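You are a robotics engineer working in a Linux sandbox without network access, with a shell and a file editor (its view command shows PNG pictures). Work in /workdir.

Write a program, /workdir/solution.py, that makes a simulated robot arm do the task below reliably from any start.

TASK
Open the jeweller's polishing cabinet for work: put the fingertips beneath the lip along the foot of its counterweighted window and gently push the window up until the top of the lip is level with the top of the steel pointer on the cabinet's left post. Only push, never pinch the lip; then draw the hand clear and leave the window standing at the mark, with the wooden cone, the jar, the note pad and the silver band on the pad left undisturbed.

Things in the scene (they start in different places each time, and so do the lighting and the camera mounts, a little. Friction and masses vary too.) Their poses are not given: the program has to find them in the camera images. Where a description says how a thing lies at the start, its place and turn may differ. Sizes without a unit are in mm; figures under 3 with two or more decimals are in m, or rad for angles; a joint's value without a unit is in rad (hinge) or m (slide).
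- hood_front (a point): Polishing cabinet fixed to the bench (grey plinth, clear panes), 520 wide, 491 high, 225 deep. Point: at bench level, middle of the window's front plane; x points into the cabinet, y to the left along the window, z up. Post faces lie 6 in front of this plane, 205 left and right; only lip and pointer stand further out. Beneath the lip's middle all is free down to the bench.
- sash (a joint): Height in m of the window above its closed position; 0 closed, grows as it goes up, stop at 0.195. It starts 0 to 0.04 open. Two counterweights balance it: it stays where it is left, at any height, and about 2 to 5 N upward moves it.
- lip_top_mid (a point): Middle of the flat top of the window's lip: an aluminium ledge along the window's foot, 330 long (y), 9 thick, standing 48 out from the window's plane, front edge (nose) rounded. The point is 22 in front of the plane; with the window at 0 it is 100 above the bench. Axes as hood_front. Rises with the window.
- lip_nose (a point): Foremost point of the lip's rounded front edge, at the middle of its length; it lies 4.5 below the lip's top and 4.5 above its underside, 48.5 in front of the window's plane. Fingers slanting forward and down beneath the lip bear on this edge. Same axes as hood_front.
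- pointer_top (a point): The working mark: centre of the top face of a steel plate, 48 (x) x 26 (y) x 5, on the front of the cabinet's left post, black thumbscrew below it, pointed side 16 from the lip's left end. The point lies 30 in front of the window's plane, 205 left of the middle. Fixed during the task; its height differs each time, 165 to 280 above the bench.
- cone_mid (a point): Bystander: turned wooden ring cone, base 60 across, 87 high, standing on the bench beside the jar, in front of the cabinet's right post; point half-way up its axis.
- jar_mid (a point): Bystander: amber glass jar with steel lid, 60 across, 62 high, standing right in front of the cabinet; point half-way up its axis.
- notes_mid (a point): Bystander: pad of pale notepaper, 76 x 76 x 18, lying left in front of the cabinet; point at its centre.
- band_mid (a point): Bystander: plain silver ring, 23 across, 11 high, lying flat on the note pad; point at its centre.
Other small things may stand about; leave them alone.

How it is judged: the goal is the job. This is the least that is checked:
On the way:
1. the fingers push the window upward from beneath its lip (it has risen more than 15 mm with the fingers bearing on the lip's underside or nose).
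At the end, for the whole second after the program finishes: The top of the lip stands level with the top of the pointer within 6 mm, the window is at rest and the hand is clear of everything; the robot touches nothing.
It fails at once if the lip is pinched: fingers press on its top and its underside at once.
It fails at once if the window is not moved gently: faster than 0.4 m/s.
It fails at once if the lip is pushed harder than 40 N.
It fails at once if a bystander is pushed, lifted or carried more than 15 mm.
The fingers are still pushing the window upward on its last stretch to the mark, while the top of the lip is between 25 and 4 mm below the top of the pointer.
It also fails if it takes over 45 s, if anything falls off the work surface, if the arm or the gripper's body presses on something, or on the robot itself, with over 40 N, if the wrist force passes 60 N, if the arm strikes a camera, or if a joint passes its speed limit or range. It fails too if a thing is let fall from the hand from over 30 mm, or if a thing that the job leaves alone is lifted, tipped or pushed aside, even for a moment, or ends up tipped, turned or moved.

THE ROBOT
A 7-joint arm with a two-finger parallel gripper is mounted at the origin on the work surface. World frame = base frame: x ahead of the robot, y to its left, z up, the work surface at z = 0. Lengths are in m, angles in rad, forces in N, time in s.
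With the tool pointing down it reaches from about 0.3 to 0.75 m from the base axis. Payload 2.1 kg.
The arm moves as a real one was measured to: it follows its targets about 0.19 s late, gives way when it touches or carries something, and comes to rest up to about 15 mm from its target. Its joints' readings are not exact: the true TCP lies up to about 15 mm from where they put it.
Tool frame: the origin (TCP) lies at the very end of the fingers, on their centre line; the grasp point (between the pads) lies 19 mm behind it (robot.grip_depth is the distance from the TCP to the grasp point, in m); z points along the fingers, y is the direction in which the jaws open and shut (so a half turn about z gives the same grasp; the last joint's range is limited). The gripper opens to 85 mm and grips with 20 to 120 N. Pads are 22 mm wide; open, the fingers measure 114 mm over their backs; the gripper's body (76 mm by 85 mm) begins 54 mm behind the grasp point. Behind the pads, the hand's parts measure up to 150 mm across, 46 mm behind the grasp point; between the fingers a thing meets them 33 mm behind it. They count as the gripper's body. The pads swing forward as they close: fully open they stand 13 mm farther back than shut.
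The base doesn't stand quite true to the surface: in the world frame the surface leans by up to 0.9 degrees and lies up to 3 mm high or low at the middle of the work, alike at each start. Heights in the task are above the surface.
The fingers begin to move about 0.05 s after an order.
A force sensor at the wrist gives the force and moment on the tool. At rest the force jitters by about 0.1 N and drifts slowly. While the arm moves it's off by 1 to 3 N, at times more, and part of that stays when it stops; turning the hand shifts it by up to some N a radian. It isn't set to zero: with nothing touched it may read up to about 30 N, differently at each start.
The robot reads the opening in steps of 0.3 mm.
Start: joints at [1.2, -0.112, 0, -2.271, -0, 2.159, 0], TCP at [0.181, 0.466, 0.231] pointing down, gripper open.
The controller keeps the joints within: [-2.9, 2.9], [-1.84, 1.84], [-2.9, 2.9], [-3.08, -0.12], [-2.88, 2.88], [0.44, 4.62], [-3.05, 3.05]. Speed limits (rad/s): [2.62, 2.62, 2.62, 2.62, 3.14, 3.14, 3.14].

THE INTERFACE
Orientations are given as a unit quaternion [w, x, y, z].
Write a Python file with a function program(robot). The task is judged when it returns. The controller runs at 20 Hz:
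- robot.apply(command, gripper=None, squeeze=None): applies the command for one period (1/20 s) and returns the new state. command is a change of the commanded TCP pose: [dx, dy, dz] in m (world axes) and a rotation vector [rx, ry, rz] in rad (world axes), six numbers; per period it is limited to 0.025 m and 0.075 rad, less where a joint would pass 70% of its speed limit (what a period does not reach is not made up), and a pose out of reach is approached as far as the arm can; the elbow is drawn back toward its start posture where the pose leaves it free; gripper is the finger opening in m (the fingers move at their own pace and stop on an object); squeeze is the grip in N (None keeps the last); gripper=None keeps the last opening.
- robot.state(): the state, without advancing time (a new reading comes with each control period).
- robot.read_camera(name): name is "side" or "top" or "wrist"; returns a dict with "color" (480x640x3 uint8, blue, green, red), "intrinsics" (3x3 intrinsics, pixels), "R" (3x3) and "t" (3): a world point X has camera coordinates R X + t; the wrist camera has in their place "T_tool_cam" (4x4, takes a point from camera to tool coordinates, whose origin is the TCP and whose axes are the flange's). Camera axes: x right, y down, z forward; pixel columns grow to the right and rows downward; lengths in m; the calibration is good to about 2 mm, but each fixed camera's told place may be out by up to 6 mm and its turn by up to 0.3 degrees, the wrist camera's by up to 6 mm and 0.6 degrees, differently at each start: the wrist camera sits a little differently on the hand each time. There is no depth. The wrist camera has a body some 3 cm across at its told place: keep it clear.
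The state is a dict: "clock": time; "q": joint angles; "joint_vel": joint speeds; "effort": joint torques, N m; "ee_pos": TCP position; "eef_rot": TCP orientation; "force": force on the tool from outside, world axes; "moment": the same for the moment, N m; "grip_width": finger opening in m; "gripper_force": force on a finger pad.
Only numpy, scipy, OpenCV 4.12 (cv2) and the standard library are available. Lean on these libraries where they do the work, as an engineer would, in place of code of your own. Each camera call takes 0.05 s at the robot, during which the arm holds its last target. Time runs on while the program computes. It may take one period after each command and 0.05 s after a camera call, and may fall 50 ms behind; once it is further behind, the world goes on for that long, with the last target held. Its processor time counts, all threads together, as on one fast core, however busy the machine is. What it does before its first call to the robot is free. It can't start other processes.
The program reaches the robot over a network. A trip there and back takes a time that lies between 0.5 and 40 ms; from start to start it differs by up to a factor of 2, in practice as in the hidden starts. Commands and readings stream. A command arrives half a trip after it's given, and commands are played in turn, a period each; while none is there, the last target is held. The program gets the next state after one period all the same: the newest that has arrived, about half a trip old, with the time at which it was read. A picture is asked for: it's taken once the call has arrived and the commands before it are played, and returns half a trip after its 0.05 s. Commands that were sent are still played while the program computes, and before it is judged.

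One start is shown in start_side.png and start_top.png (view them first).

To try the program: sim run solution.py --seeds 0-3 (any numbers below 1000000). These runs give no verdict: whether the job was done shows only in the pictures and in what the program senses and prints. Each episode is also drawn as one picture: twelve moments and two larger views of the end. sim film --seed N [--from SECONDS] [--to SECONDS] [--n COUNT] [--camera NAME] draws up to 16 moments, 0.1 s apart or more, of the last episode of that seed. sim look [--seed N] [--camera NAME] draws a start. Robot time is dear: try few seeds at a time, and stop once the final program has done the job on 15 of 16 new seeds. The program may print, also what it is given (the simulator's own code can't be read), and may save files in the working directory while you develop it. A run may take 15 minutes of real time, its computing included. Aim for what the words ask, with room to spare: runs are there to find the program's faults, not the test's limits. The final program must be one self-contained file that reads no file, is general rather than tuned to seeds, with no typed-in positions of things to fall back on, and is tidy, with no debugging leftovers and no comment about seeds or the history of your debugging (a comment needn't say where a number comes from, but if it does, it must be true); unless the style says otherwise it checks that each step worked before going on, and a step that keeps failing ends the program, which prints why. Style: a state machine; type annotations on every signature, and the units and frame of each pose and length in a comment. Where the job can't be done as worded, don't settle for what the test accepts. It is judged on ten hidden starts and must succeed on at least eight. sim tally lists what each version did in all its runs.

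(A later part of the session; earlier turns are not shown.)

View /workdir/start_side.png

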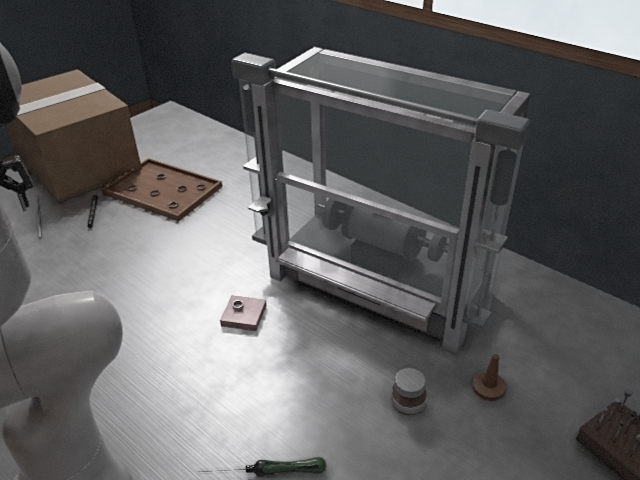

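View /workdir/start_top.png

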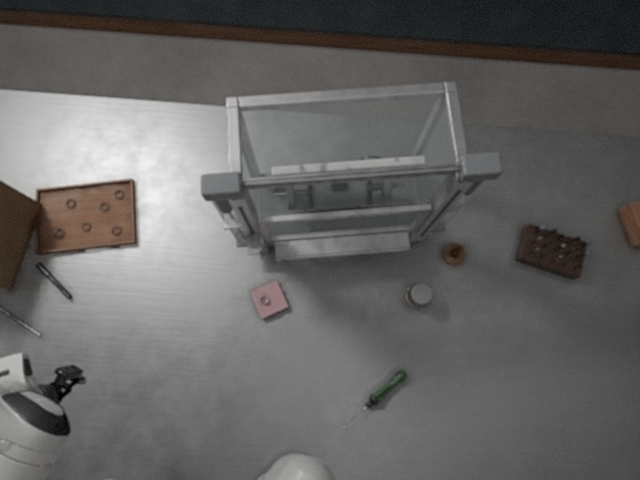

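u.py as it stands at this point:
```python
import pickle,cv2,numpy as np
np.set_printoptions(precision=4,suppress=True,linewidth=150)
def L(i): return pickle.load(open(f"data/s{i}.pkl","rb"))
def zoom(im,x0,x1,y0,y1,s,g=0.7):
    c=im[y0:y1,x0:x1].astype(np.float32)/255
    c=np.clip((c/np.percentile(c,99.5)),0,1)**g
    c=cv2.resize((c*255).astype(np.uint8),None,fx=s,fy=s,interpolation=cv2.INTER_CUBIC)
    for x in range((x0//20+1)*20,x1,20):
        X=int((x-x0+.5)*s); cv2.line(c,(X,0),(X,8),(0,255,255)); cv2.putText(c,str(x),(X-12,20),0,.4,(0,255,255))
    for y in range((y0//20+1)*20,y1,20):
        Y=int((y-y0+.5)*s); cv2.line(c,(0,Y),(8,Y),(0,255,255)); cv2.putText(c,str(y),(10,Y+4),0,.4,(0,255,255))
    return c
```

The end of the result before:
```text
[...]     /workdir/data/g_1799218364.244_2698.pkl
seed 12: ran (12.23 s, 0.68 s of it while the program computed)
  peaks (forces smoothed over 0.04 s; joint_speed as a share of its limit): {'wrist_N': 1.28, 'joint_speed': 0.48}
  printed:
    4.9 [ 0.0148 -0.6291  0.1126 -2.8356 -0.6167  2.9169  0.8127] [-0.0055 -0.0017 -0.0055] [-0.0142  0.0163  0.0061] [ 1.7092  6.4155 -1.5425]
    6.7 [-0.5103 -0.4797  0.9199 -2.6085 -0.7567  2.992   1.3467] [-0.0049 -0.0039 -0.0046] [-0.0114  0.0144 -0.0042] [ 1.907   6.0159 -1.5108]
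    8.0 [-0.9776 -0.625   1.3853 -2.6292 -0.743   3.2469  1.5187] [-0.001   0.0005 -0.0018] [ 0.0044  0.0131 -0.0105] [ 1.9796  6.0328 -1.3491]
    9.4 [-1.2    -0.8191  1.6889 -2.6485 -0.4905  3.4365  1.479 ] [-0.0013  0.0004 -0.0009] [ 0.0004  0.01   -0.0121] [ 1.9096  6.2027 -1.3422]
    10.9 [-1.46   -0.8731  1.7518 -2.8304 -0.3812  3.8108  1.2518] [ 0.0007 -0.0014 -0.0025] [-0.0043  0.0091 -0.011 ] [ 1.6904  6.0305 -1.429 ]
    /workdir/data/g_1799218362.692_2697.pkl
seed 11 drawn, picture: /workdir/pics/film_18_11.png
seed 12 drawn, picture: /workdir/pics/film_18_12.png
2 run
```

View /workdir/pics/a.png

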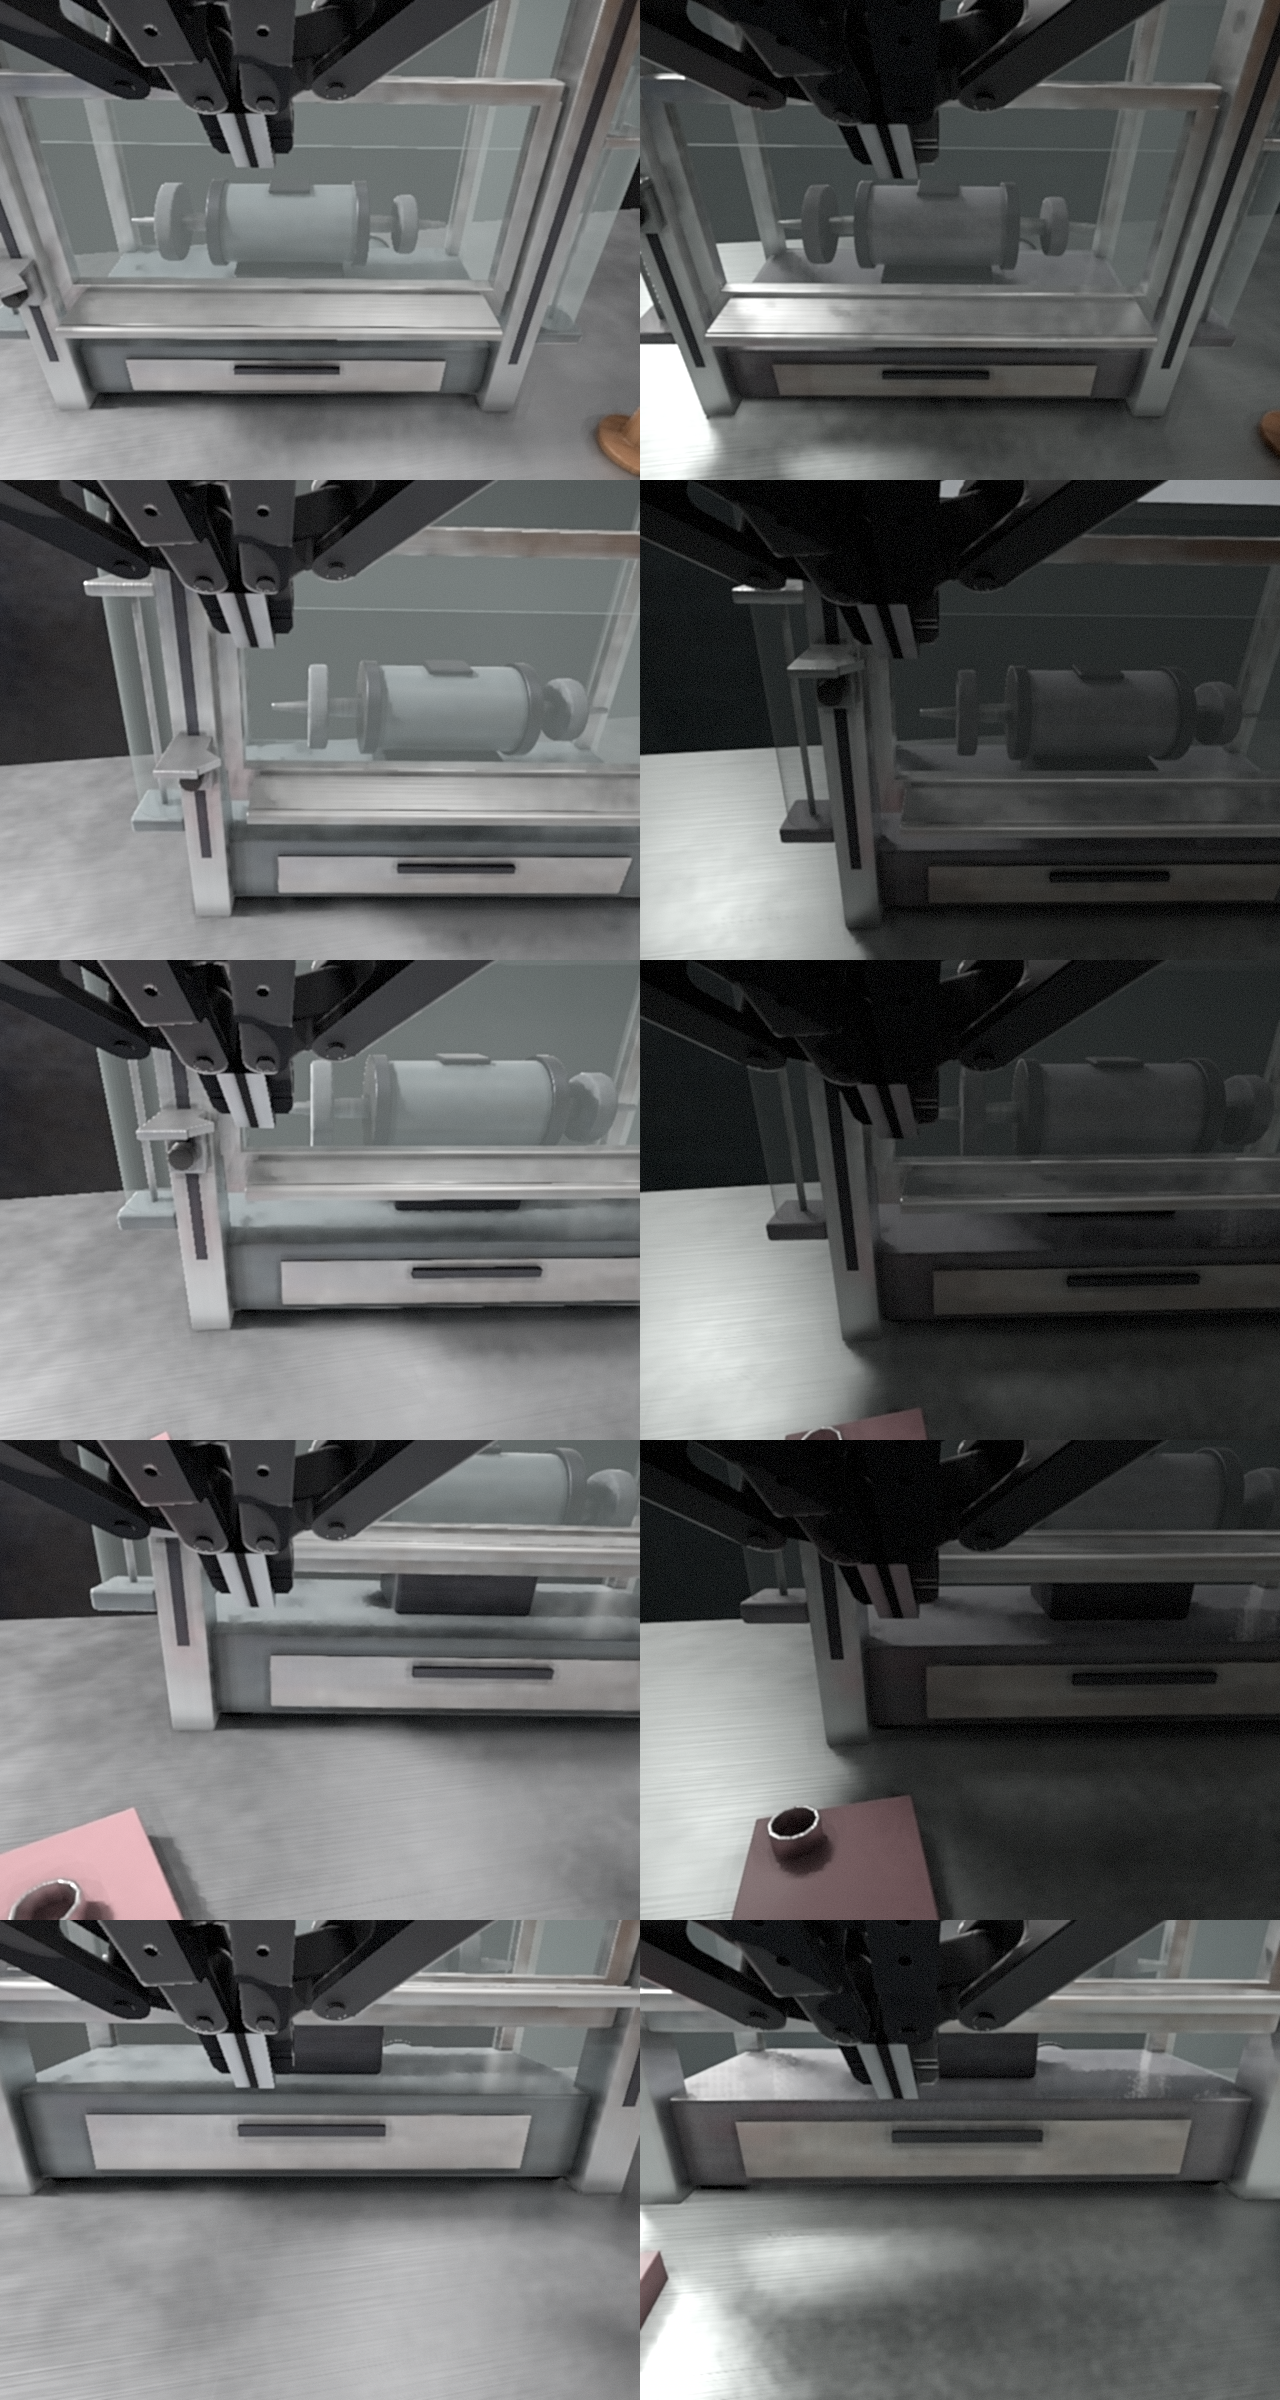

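```bash
cd /workdir; python3 - <<'E'
from u import *
E=lambda i,k:np.ascontiguousarray(pickle.load(open(f"data/e{i}.pkl","rb"))["views"][k]["color"][::-1,::-1])
a=np.hstack([zoom(E(11,1),130,300,240,400,5),zoom(E(11,2),120,290,120,280,5)])
b=np.hstack([zoom(E(12,1),130,300,130,290,5),zoom(E(12,1),180,350,250,410,5)])
cv2.imwrite("pics/a.png",np.vstack([a,b]))
E
```

View /workdir/pics/a.png

View /workdir/pics/film_18_12.png

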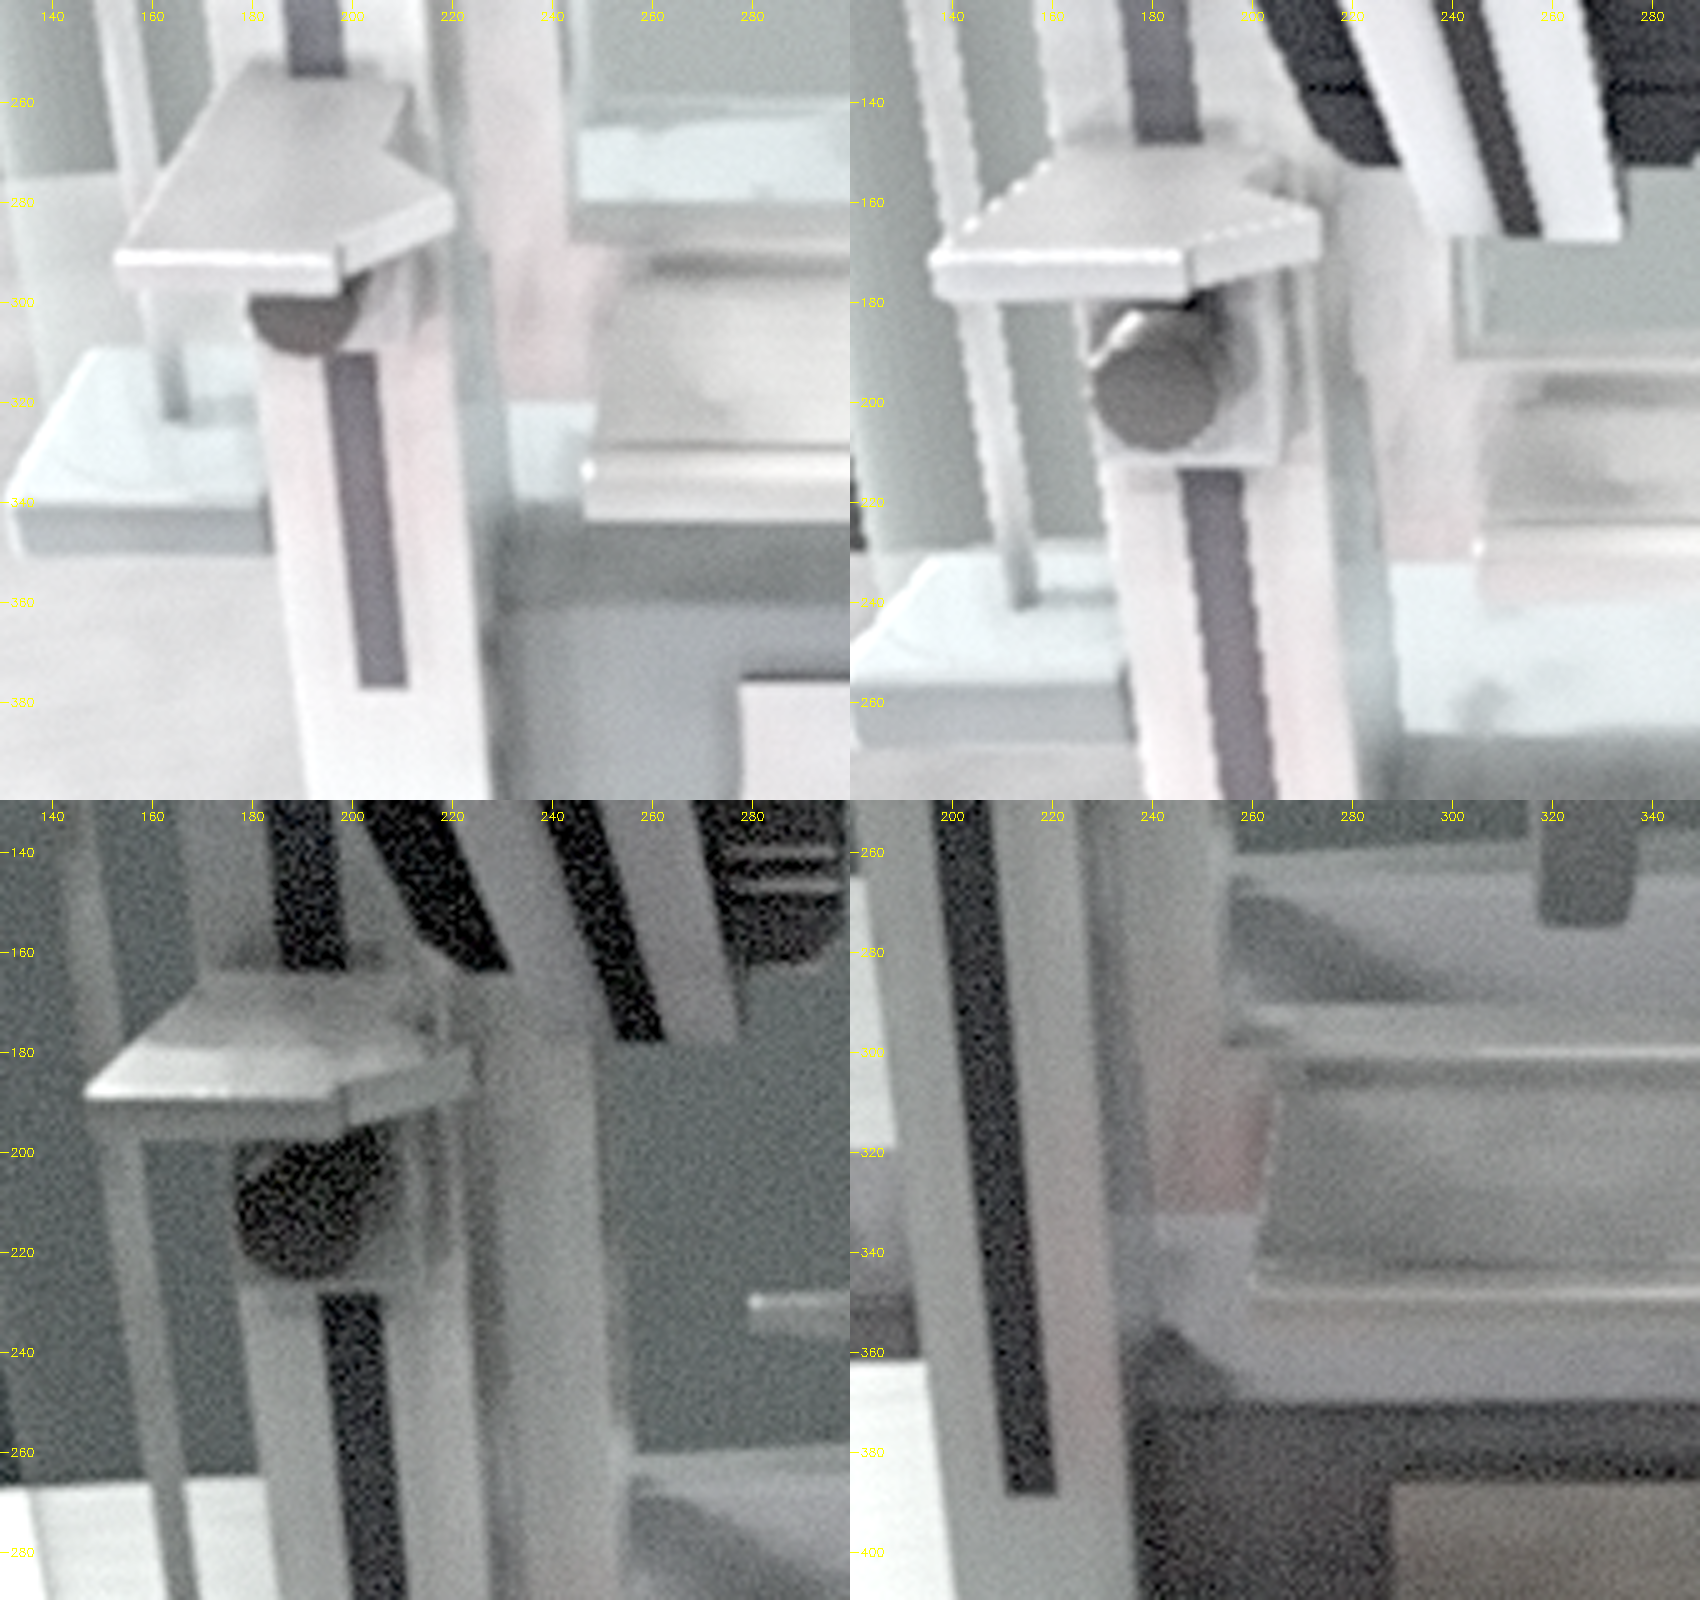

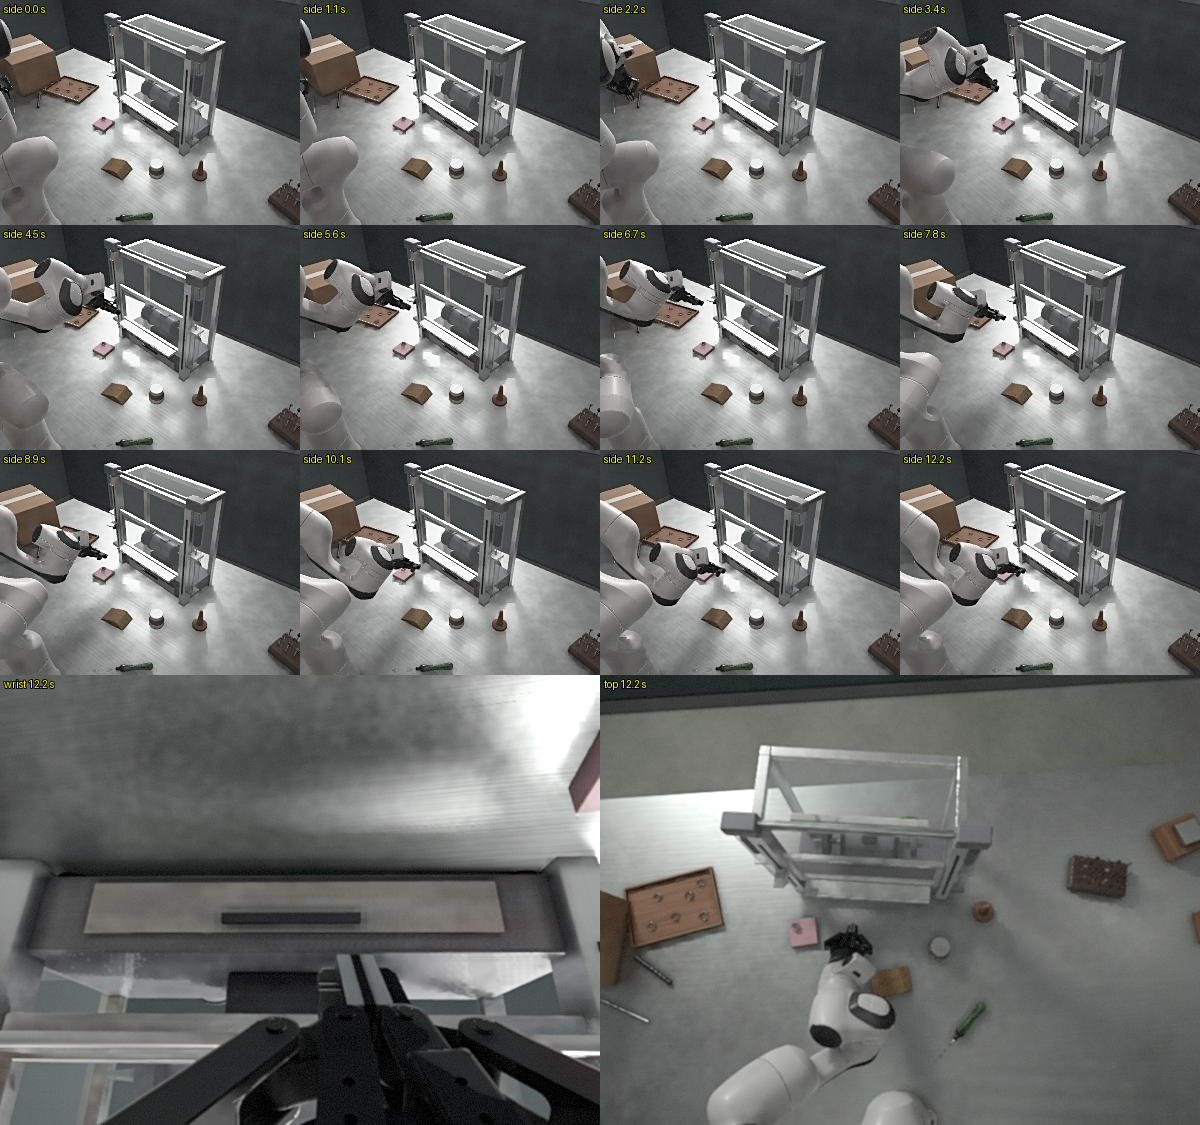

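```bash
cd /workdir; cat > w.py <<'E'
from u import *
from scipy.spatial.transform import Rotation as Ro
from scipy.optimize import least_squares
def H(R,t):
    T=np.eye(4);T[:3,:3]=R;T[:3,3]=t;return T
def views(name):
    d=pickle.load(open(f"data/{name}.pkl","rb"));p=d["coarse"];C=H(Ro.from_euler("z",p[2]).as_matrix(),[p[0],p[1],0]);out=[]
    for v in d["views"]:
        s=v["state"];T=H(Ro.from_quat(s["eef_rot"],scalar_first=True).as_matrix(),s["ee_pos"])@v["T_tool_cam"]
        out.append((v["color"],v["intrinsics"],np.linalg.inv(C)@T))
    return out
def proj(K,T,X):
    p=((X-T[:3,3])@T[:3,:3])@K.T;return p[...,:2]/p[...,2:]
def rect(im,K,T,x,y0,y1,z0,z1,s):
    Y,Z=np.meshgrid(np.arange(y1,y0,-s),np.arange(z1,z0,-s));p=proj(K,T,np.dstack([np.full_like(Y,x),Y,Z])).astype(np.float32)
    return cv2.remap(im,p,None,cv2.INTER_CUBIC)
E
python3 - <<'E'
from w import *
E=lambda i,k:np.ascontiguousarray(pickle.load(open(f"data/e{i}.pkl","rb"))["views"][k]["color"][::-1,::-1])
cv2.imwrite("pics/a.png",np.vstack([zoom(E(11,0),0,640,60,430,2.5,.8),zoom(E(11,4),0,640,40,300,2.5,.8)]))
cv2.imwrite("pics/b.png",np.vstack([zoom(E(11,k),80,640,a,b,3,.8) for k,a,b in((1,270,450),(2,170,380),(3,70,300))]))
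E
```

View /workdir/pics/a.png

View /workdir/pics/b.png

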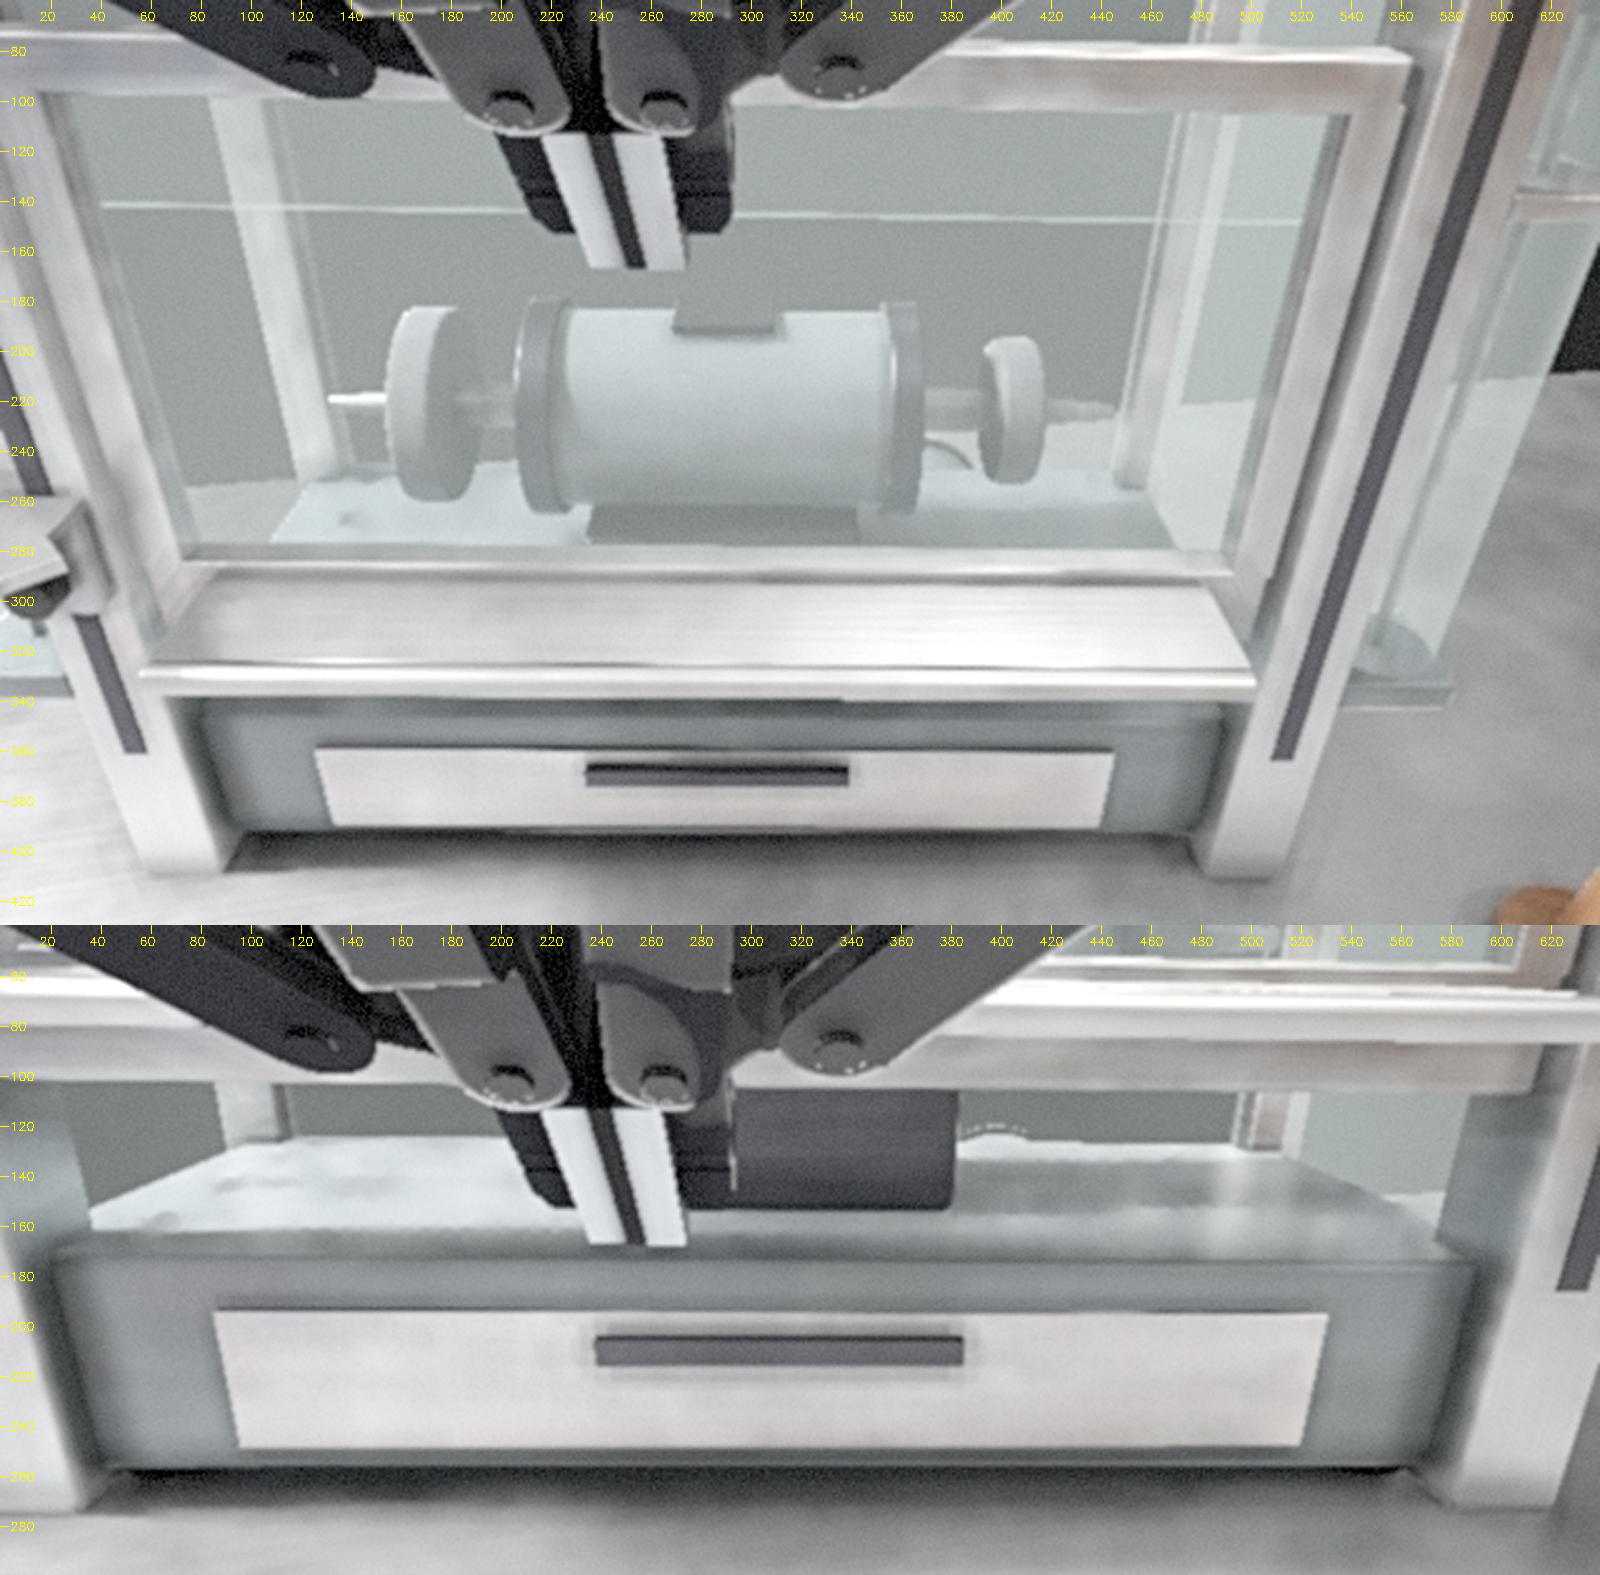

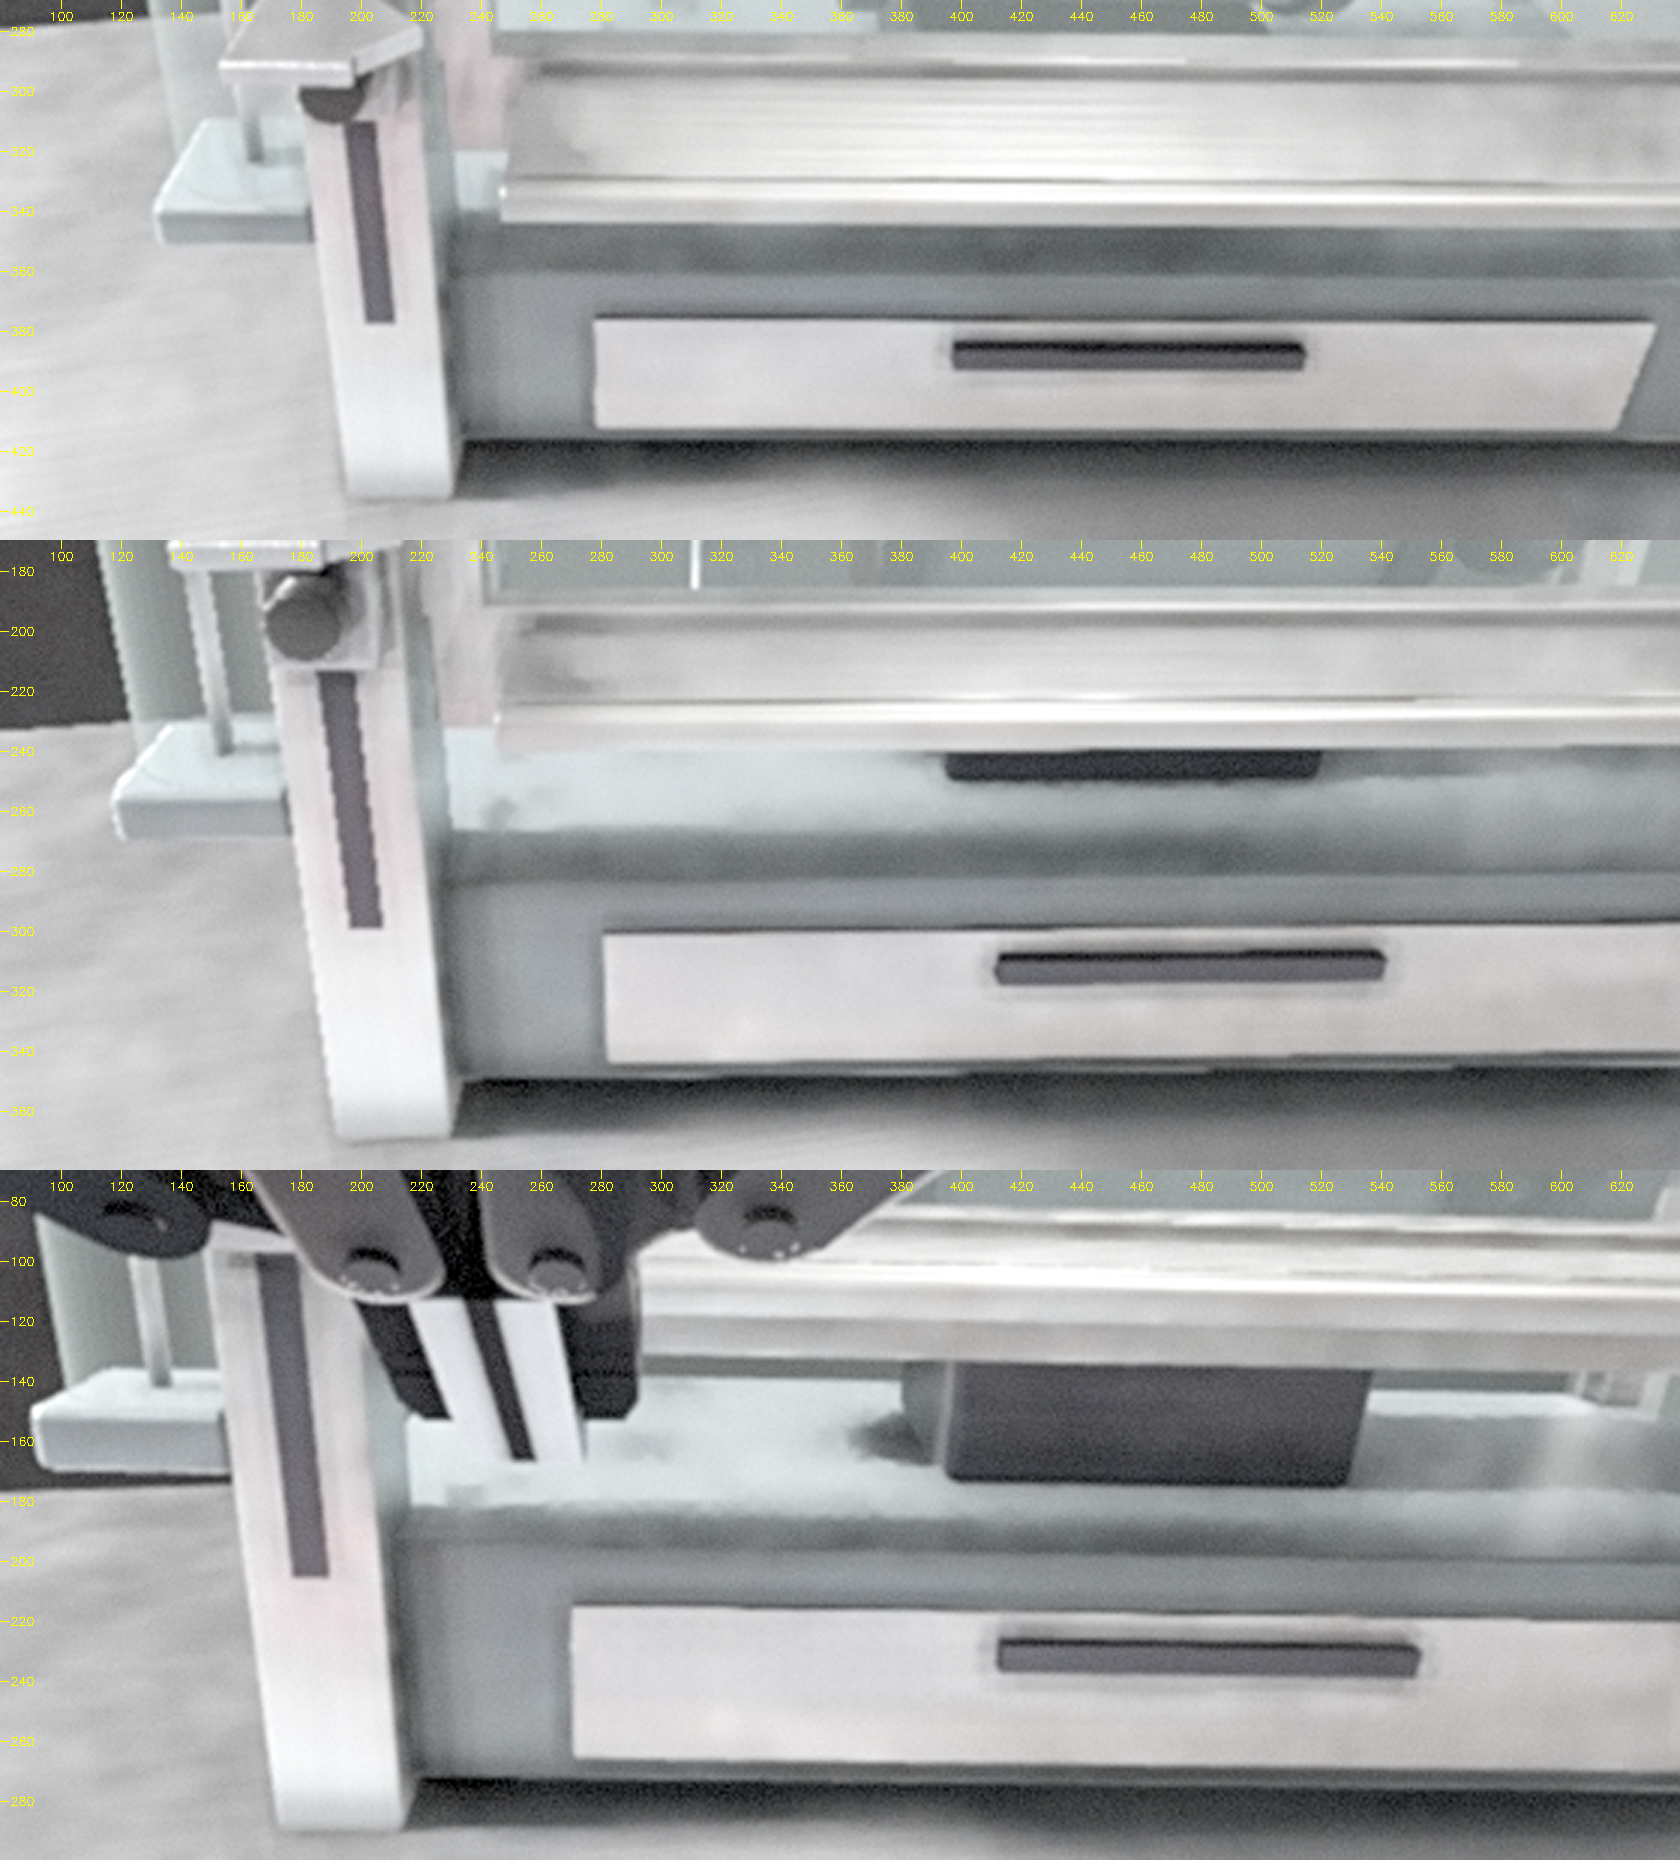

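```bash
cd /workdir; cat > ba.py <<'E'
from w import *
V=views("e11")
def mk(x0,y0,s,oy=0): return lambda X,Y:np.array([639-(x0+(X+.5)/s-.5),479-(y0+(Y-oy+.5)/s-.5)])
Z=[mk(0,60,2.5),mk(80,270,3),mk(80,170,3,540),mk(80,70,3,1170),mk(0,40,2.5,925)]
P=dict(zs=62,xd=8,yd=150,zt=58,zb=20,xh=3,yh=50,zh=42,zp=185,zl=120,pb=0,pw=15,blk=-25,bx=-12,
 x_rail=2,z_rail=8,x_gl=8,z_gl=8,x_j=0,x_sb=2,z_sb=-25,x_pl=10,z_pl=70,x_tt=10,z_tt=175,x_tf=2,z_tf=175,x_tb=2,z_tb=160,x_gr=-44)
pt=dict(sL=lambda p:(-6,205,p["zs"]),sR=lambda p:(-6,-205,p["zs"]),dTL=lambda p:(p["xd"],p["yd"],p["zt"]),dTR=lambda p:(p["xd"],-p["yd"],p["zt"]),dBL=lambda p:(p["xd"],p["yd"],p["zb"]),dBR=lambda p:(p["xd"],-p["yd"],p["zb"]),
hL=lambda p:(p["xh"],p["yh"],p["zh"]),hR=lambda p:(p["xh"],-p["yh"],p["zh"]),pb=lambda p:(-6,205,p["zp"]),pfl=lambda p:(-54,218,p["zp"]),pfr=lambda p:(-54,192,p["zp"]),
footL=lambda p:(-6,205,0),footR=lambda p:(-6,-205,0),blk=lambda p:(p["bx"],205,p["zp"]+p["blk"]),lipL=lambda p:(-47.5,165,p["zl"]-2),lipR=lambda p:(-47.5,-165,p["zl"]-2))
obs=[(0,"sL",135,753),(0,"sR",1282,760),(0,"dTL",315,750),(0,"dTR",1114,753),(0,"dBL",334,825),(0,"dBR",1102,827),(0,"hL",587,785),(0,"hR",848,786),(0,"pb",39,494),(0,"footL",186,873),(0,"footR",1238,878),(0,"lipL",140,675),(0,"lipR",1256,682),(0,"blk",88,615),
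(1,"sL",381,323),(1,"dTL",594,319),(1,"dTR",1655,323),(1,"dBL",595,428),(1,"dBR",1617,430),(1,"hL",953,369),(1,"hR",1302,370),(1,"footL",399,498),(1,"lipL",502,191),(1,"blk",360,121),
(2,"sL",367,928),(2,"dTL",603,934),(2,"dBL",607,1062),(2,"hL",998,985),(2,"hR",1383,980),(2,"footL",393,1137),(2,"lipL",497,718),(2,"blk",337,672),
(3,"sL",311,1577),(3,"dTL",571,1606),(3,"dBL",573,1757),(3,"hL",999,1671),(3,"hR",1417,1678),(3,"footL",339,1830),
(4,"sR",1572,1291),(4,"dTL",214,1311),(4,"dTR",1328,1315),(4,"dBL",239,1447),(4,"dBR",1302,1445),(4,"hL",598,1365),(4,"hR",962,1366),(4,"footR",1502,1507)]
obs=[(k,n,Z[k](X,Y)) for k,n,X,Y in obs]
a,b=mk(130,240,5),mk(120,120,5)
obs+=[(1,"pb",a(317,76)),(1,"pfl",a(116,256)),(1,"pfr",a(338,256)),(2,"pb",b(1168-850,142)),(2,"pfl",b(930-850,258)),(2,"pfr",b(1188-850,258))]
ln=dict(rail=lambda p:(p["x_rail"],p["zl"]+p["z_rail"]),gl=lambda p:(p["x_gl"],p["zl"]+p["z_gl"]),j=lambda p:(p["x_j"],p["zl"]),sb=lambda p:(p["x_sb"],p["zl"]+p["z_sb"]),pl=lambda p:(p["x_pl"],p["z_pl"]),gr=lambda p:(p["x_gr"],p["zl"]),
 sRl=None)
lo=[(0,"gl",900,547),(0,"rail",900,571),(0,"j",900,583),(0,"gr",900,665),(1,"gl",1300,36),(1,"rail",1300,64),(1,"j",1300,78),(1,"gr",1300,181),(1,"pl",1300,276),(2,"gl",1300,590),(2,"rail",1300,609),(2,"j",1300,625),(2,"gr",1300,699),(2,"pl",1300,876),
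(3,"rail",1300,1222),(3,"j",1300,1242),(3,"gr",1300,1268),(3,"sb",1300,1367),(3,"pl",1300,1556),(4,"sb",1300,1090),(4,"pl",1300,1263),(4,"rail",1300,965)]
keys=list(P)
def unpack(v):
    p=dict(zip(keys,v));g=v[len(keys):].reshape(-1,6);G=H(Ro.from_rotvec(g[0,3:]).as_matrix(),g[0,:3])
    return p,g,[G@V[k][2]@H(Ro.from_rotvec(g[k+1,3:]).as_matrix(),g[k+1,:3]) for k in range(5)]
def dl(K,T,A,B,u):
    a,b=proj(K,T,np.array([A,B])/1000);t=(b-a)/np.linalg.norm(b-a);return t[0]*(u-a)[1]-t[1]*(u-a)[0]
def f(v):
    p,g,T=unpack(v);K=V[0][1];r=[(proj(K,T[k],np.array(pt[n](p))/1000)-u)/.5 for k,n,u in obs]
    for k,n,X,Y in lo: x,z=ln[n](p);r.append([dl(K,T[k],(x,-100,z),(x,100,z),Z[k](X,Y))/.5])
    r.append([dl(K,T[0],(-6,-205,60),(-6,-205,300),Z[0](1516,20))/.5])
    r.append((g[1:]/[.002,.002,.002,.005,.005,.005]).ravel());r.append((v[:len(keys)]-list(P.values()))/100)
    return np.concatenate(r)
s=least_squares(f,np.r_[list(P.values()),np.zeros(36)],x_scale="jac");p,g,T=unpack(s.x)
print({k:round(float(v),1) for k,v in p.items()});print(g);print(np.round(s.fun[:2*len(obs)+len(lo)+1]*.5,1))
pickle.dump(T,open("data/T11.pkl","wb"))
def onx(k,u,x):
    r=T[k][:3,:3]@np.linalg.inv(V[0][1])@np.r_[u,1];c=T[k][:3,3];return (c+r*(x/1000-c[0])/r[0])*1000
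for n,k,X,Y,x in (("slotl",3,293,1577,-6),("slotr",3,329,1577,-6),("postl",3,262,1700,-6),("postr",3,392,1700,-6),("htop",3,1200,1640,p["xd"]),("htop",0,700,764,p["xd"]),("tt",0,1200,44,12),("tf",0,1200,60,2),("tb",0,1200,110,2),("nose",1,1300,225,-46),("nose",0,900,700,-46),("nose",4,1300,1040,-44),("stile",0,1290,300,2),("stile",0,1350,300,2),("pane",0,900,215,16)):
    print(n,onx(k,Z[k](X,Y),x)-[0,0,p["zl"]*(n in("tt","tf","tb","nose"))])
E
python3 ba.py
```

```text
{'zs': 63.9, 'xd': 7.1, 'yd': 150.1, 'zt': 52.9, 'zb': 13.3, 'xh': 3.1, 'yh': 49.5, 'zh': 39.5, 'zp': 171.9, 'zl': 138.3, 'pb': -0.0, 'pw': 15.0, 'blk': -44.3, 'bx': -6.2, 'x_rail': 0.3, 'z_rail': 3.1, 'x_gl': 15.6, 'z_gl': 2.2, 'x_j': -1.9, 'x_sb': -5.7, 'z_sb': -24.6, 'x_pl': 10.3, 'z_pl': 66.7, 'x_tt': 10.0, 'z_tt': 175.0, 'x_tf': 2.0, 'z_tf': 175.0, 'x_tb': 2.0, 'z_tb': 160.0, 'x_gr': -43.5}
[[-0.0104 -0.0076 -0.0102 -0.0088  0.0102 -0.0176]
 [ 0.0005 -0.0011 -0.0001  0.0012  0.0052 -0.0014]
 [ 0.0013 -0.0034 -0.0016 -0.0019 -0.0001  0.0023]
 [ 0.0008  0.0009  0.0001  0.0068 -0.0022 -0.002 ]
 [-0.0012  0.001   0.0001  0.0015 -0.0021  0.0009]
 [-0.0014  0.0026  0.0016 -0.004  -0.0009  0.0027]]
[-1.5 -0.   1.   0.8  0.5  0.1 -0.4 -0.1  0.2  0.3  1.3  0.1  0.5  0.1 -0.1  0.1 -1.7 -0.8  0.8 -0.8 -1.3  0.3  0.8 -0.5 -0.9 -0.3  1.   1.6  0.
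  0.4  0.1 -0.5 -0.6 -0.4 -0.3  0.1  0.8  0.4 -0.  -0.  -0.   0.  -0.1 -0.1  0.2 -0.9  0.2  0.9 -0.1  0.4  0.   0.   0.1  0.3 -0.4  0.2  0.3 -0.4
  0.3 -0.  -0.  -0.1 -0.1 -2.1 -0.1 -0.1  0.2  0.  -0.2  0.  -0.3 -0.4  0.4 -0.1 -0.   0.2  0.9 -0.1  0.5 -0.1 -0.8  0.  -0.8  0.   0.4 -0.3  0.4
  0.1 -0.5  0.3 -0.3 -0.3 -0.9  0.2  0.3 -0.   0.3 -0.4 -1.  -0.2  0.3  0.6  0.5  0.5  0.   0.2 -0.1  0.6 -0.  -0.1  0.3 -0.4  0.   0.  -0.2 -0.1
 -0.1 -0.1  0.3 -0.7 -0.2 -0.   0.4  0.  -0.3 -0.1  0.1]
slotl [ -6.     208.9804  63.9303]
slotr [ -6.     201.1898  64.0682]
postl [ -6.     219.1767  34.0127]
postr [ -6.     189.8275  34.4756]
htop [ 7.0594  1.9569 46.8289]
htop [ 7.0594  6.6107 46.4171]
tt [  12.     -133.1603  169.0068]
tf [   2.     -130.2894  166.6512]
tb [   2.     -132.8487  153.8671]
nose [-46.      -9.7068 -10.27  ]
nose [-46.     -58.7297 -10.916 ]
nose [ -44.     -103.0934  -10.0685]
stile [   2.     -170.0754  238.3491]
stile [   2.     -187.6984  238.5876]
pane [ 16.     -56.1189 257.7062]
```

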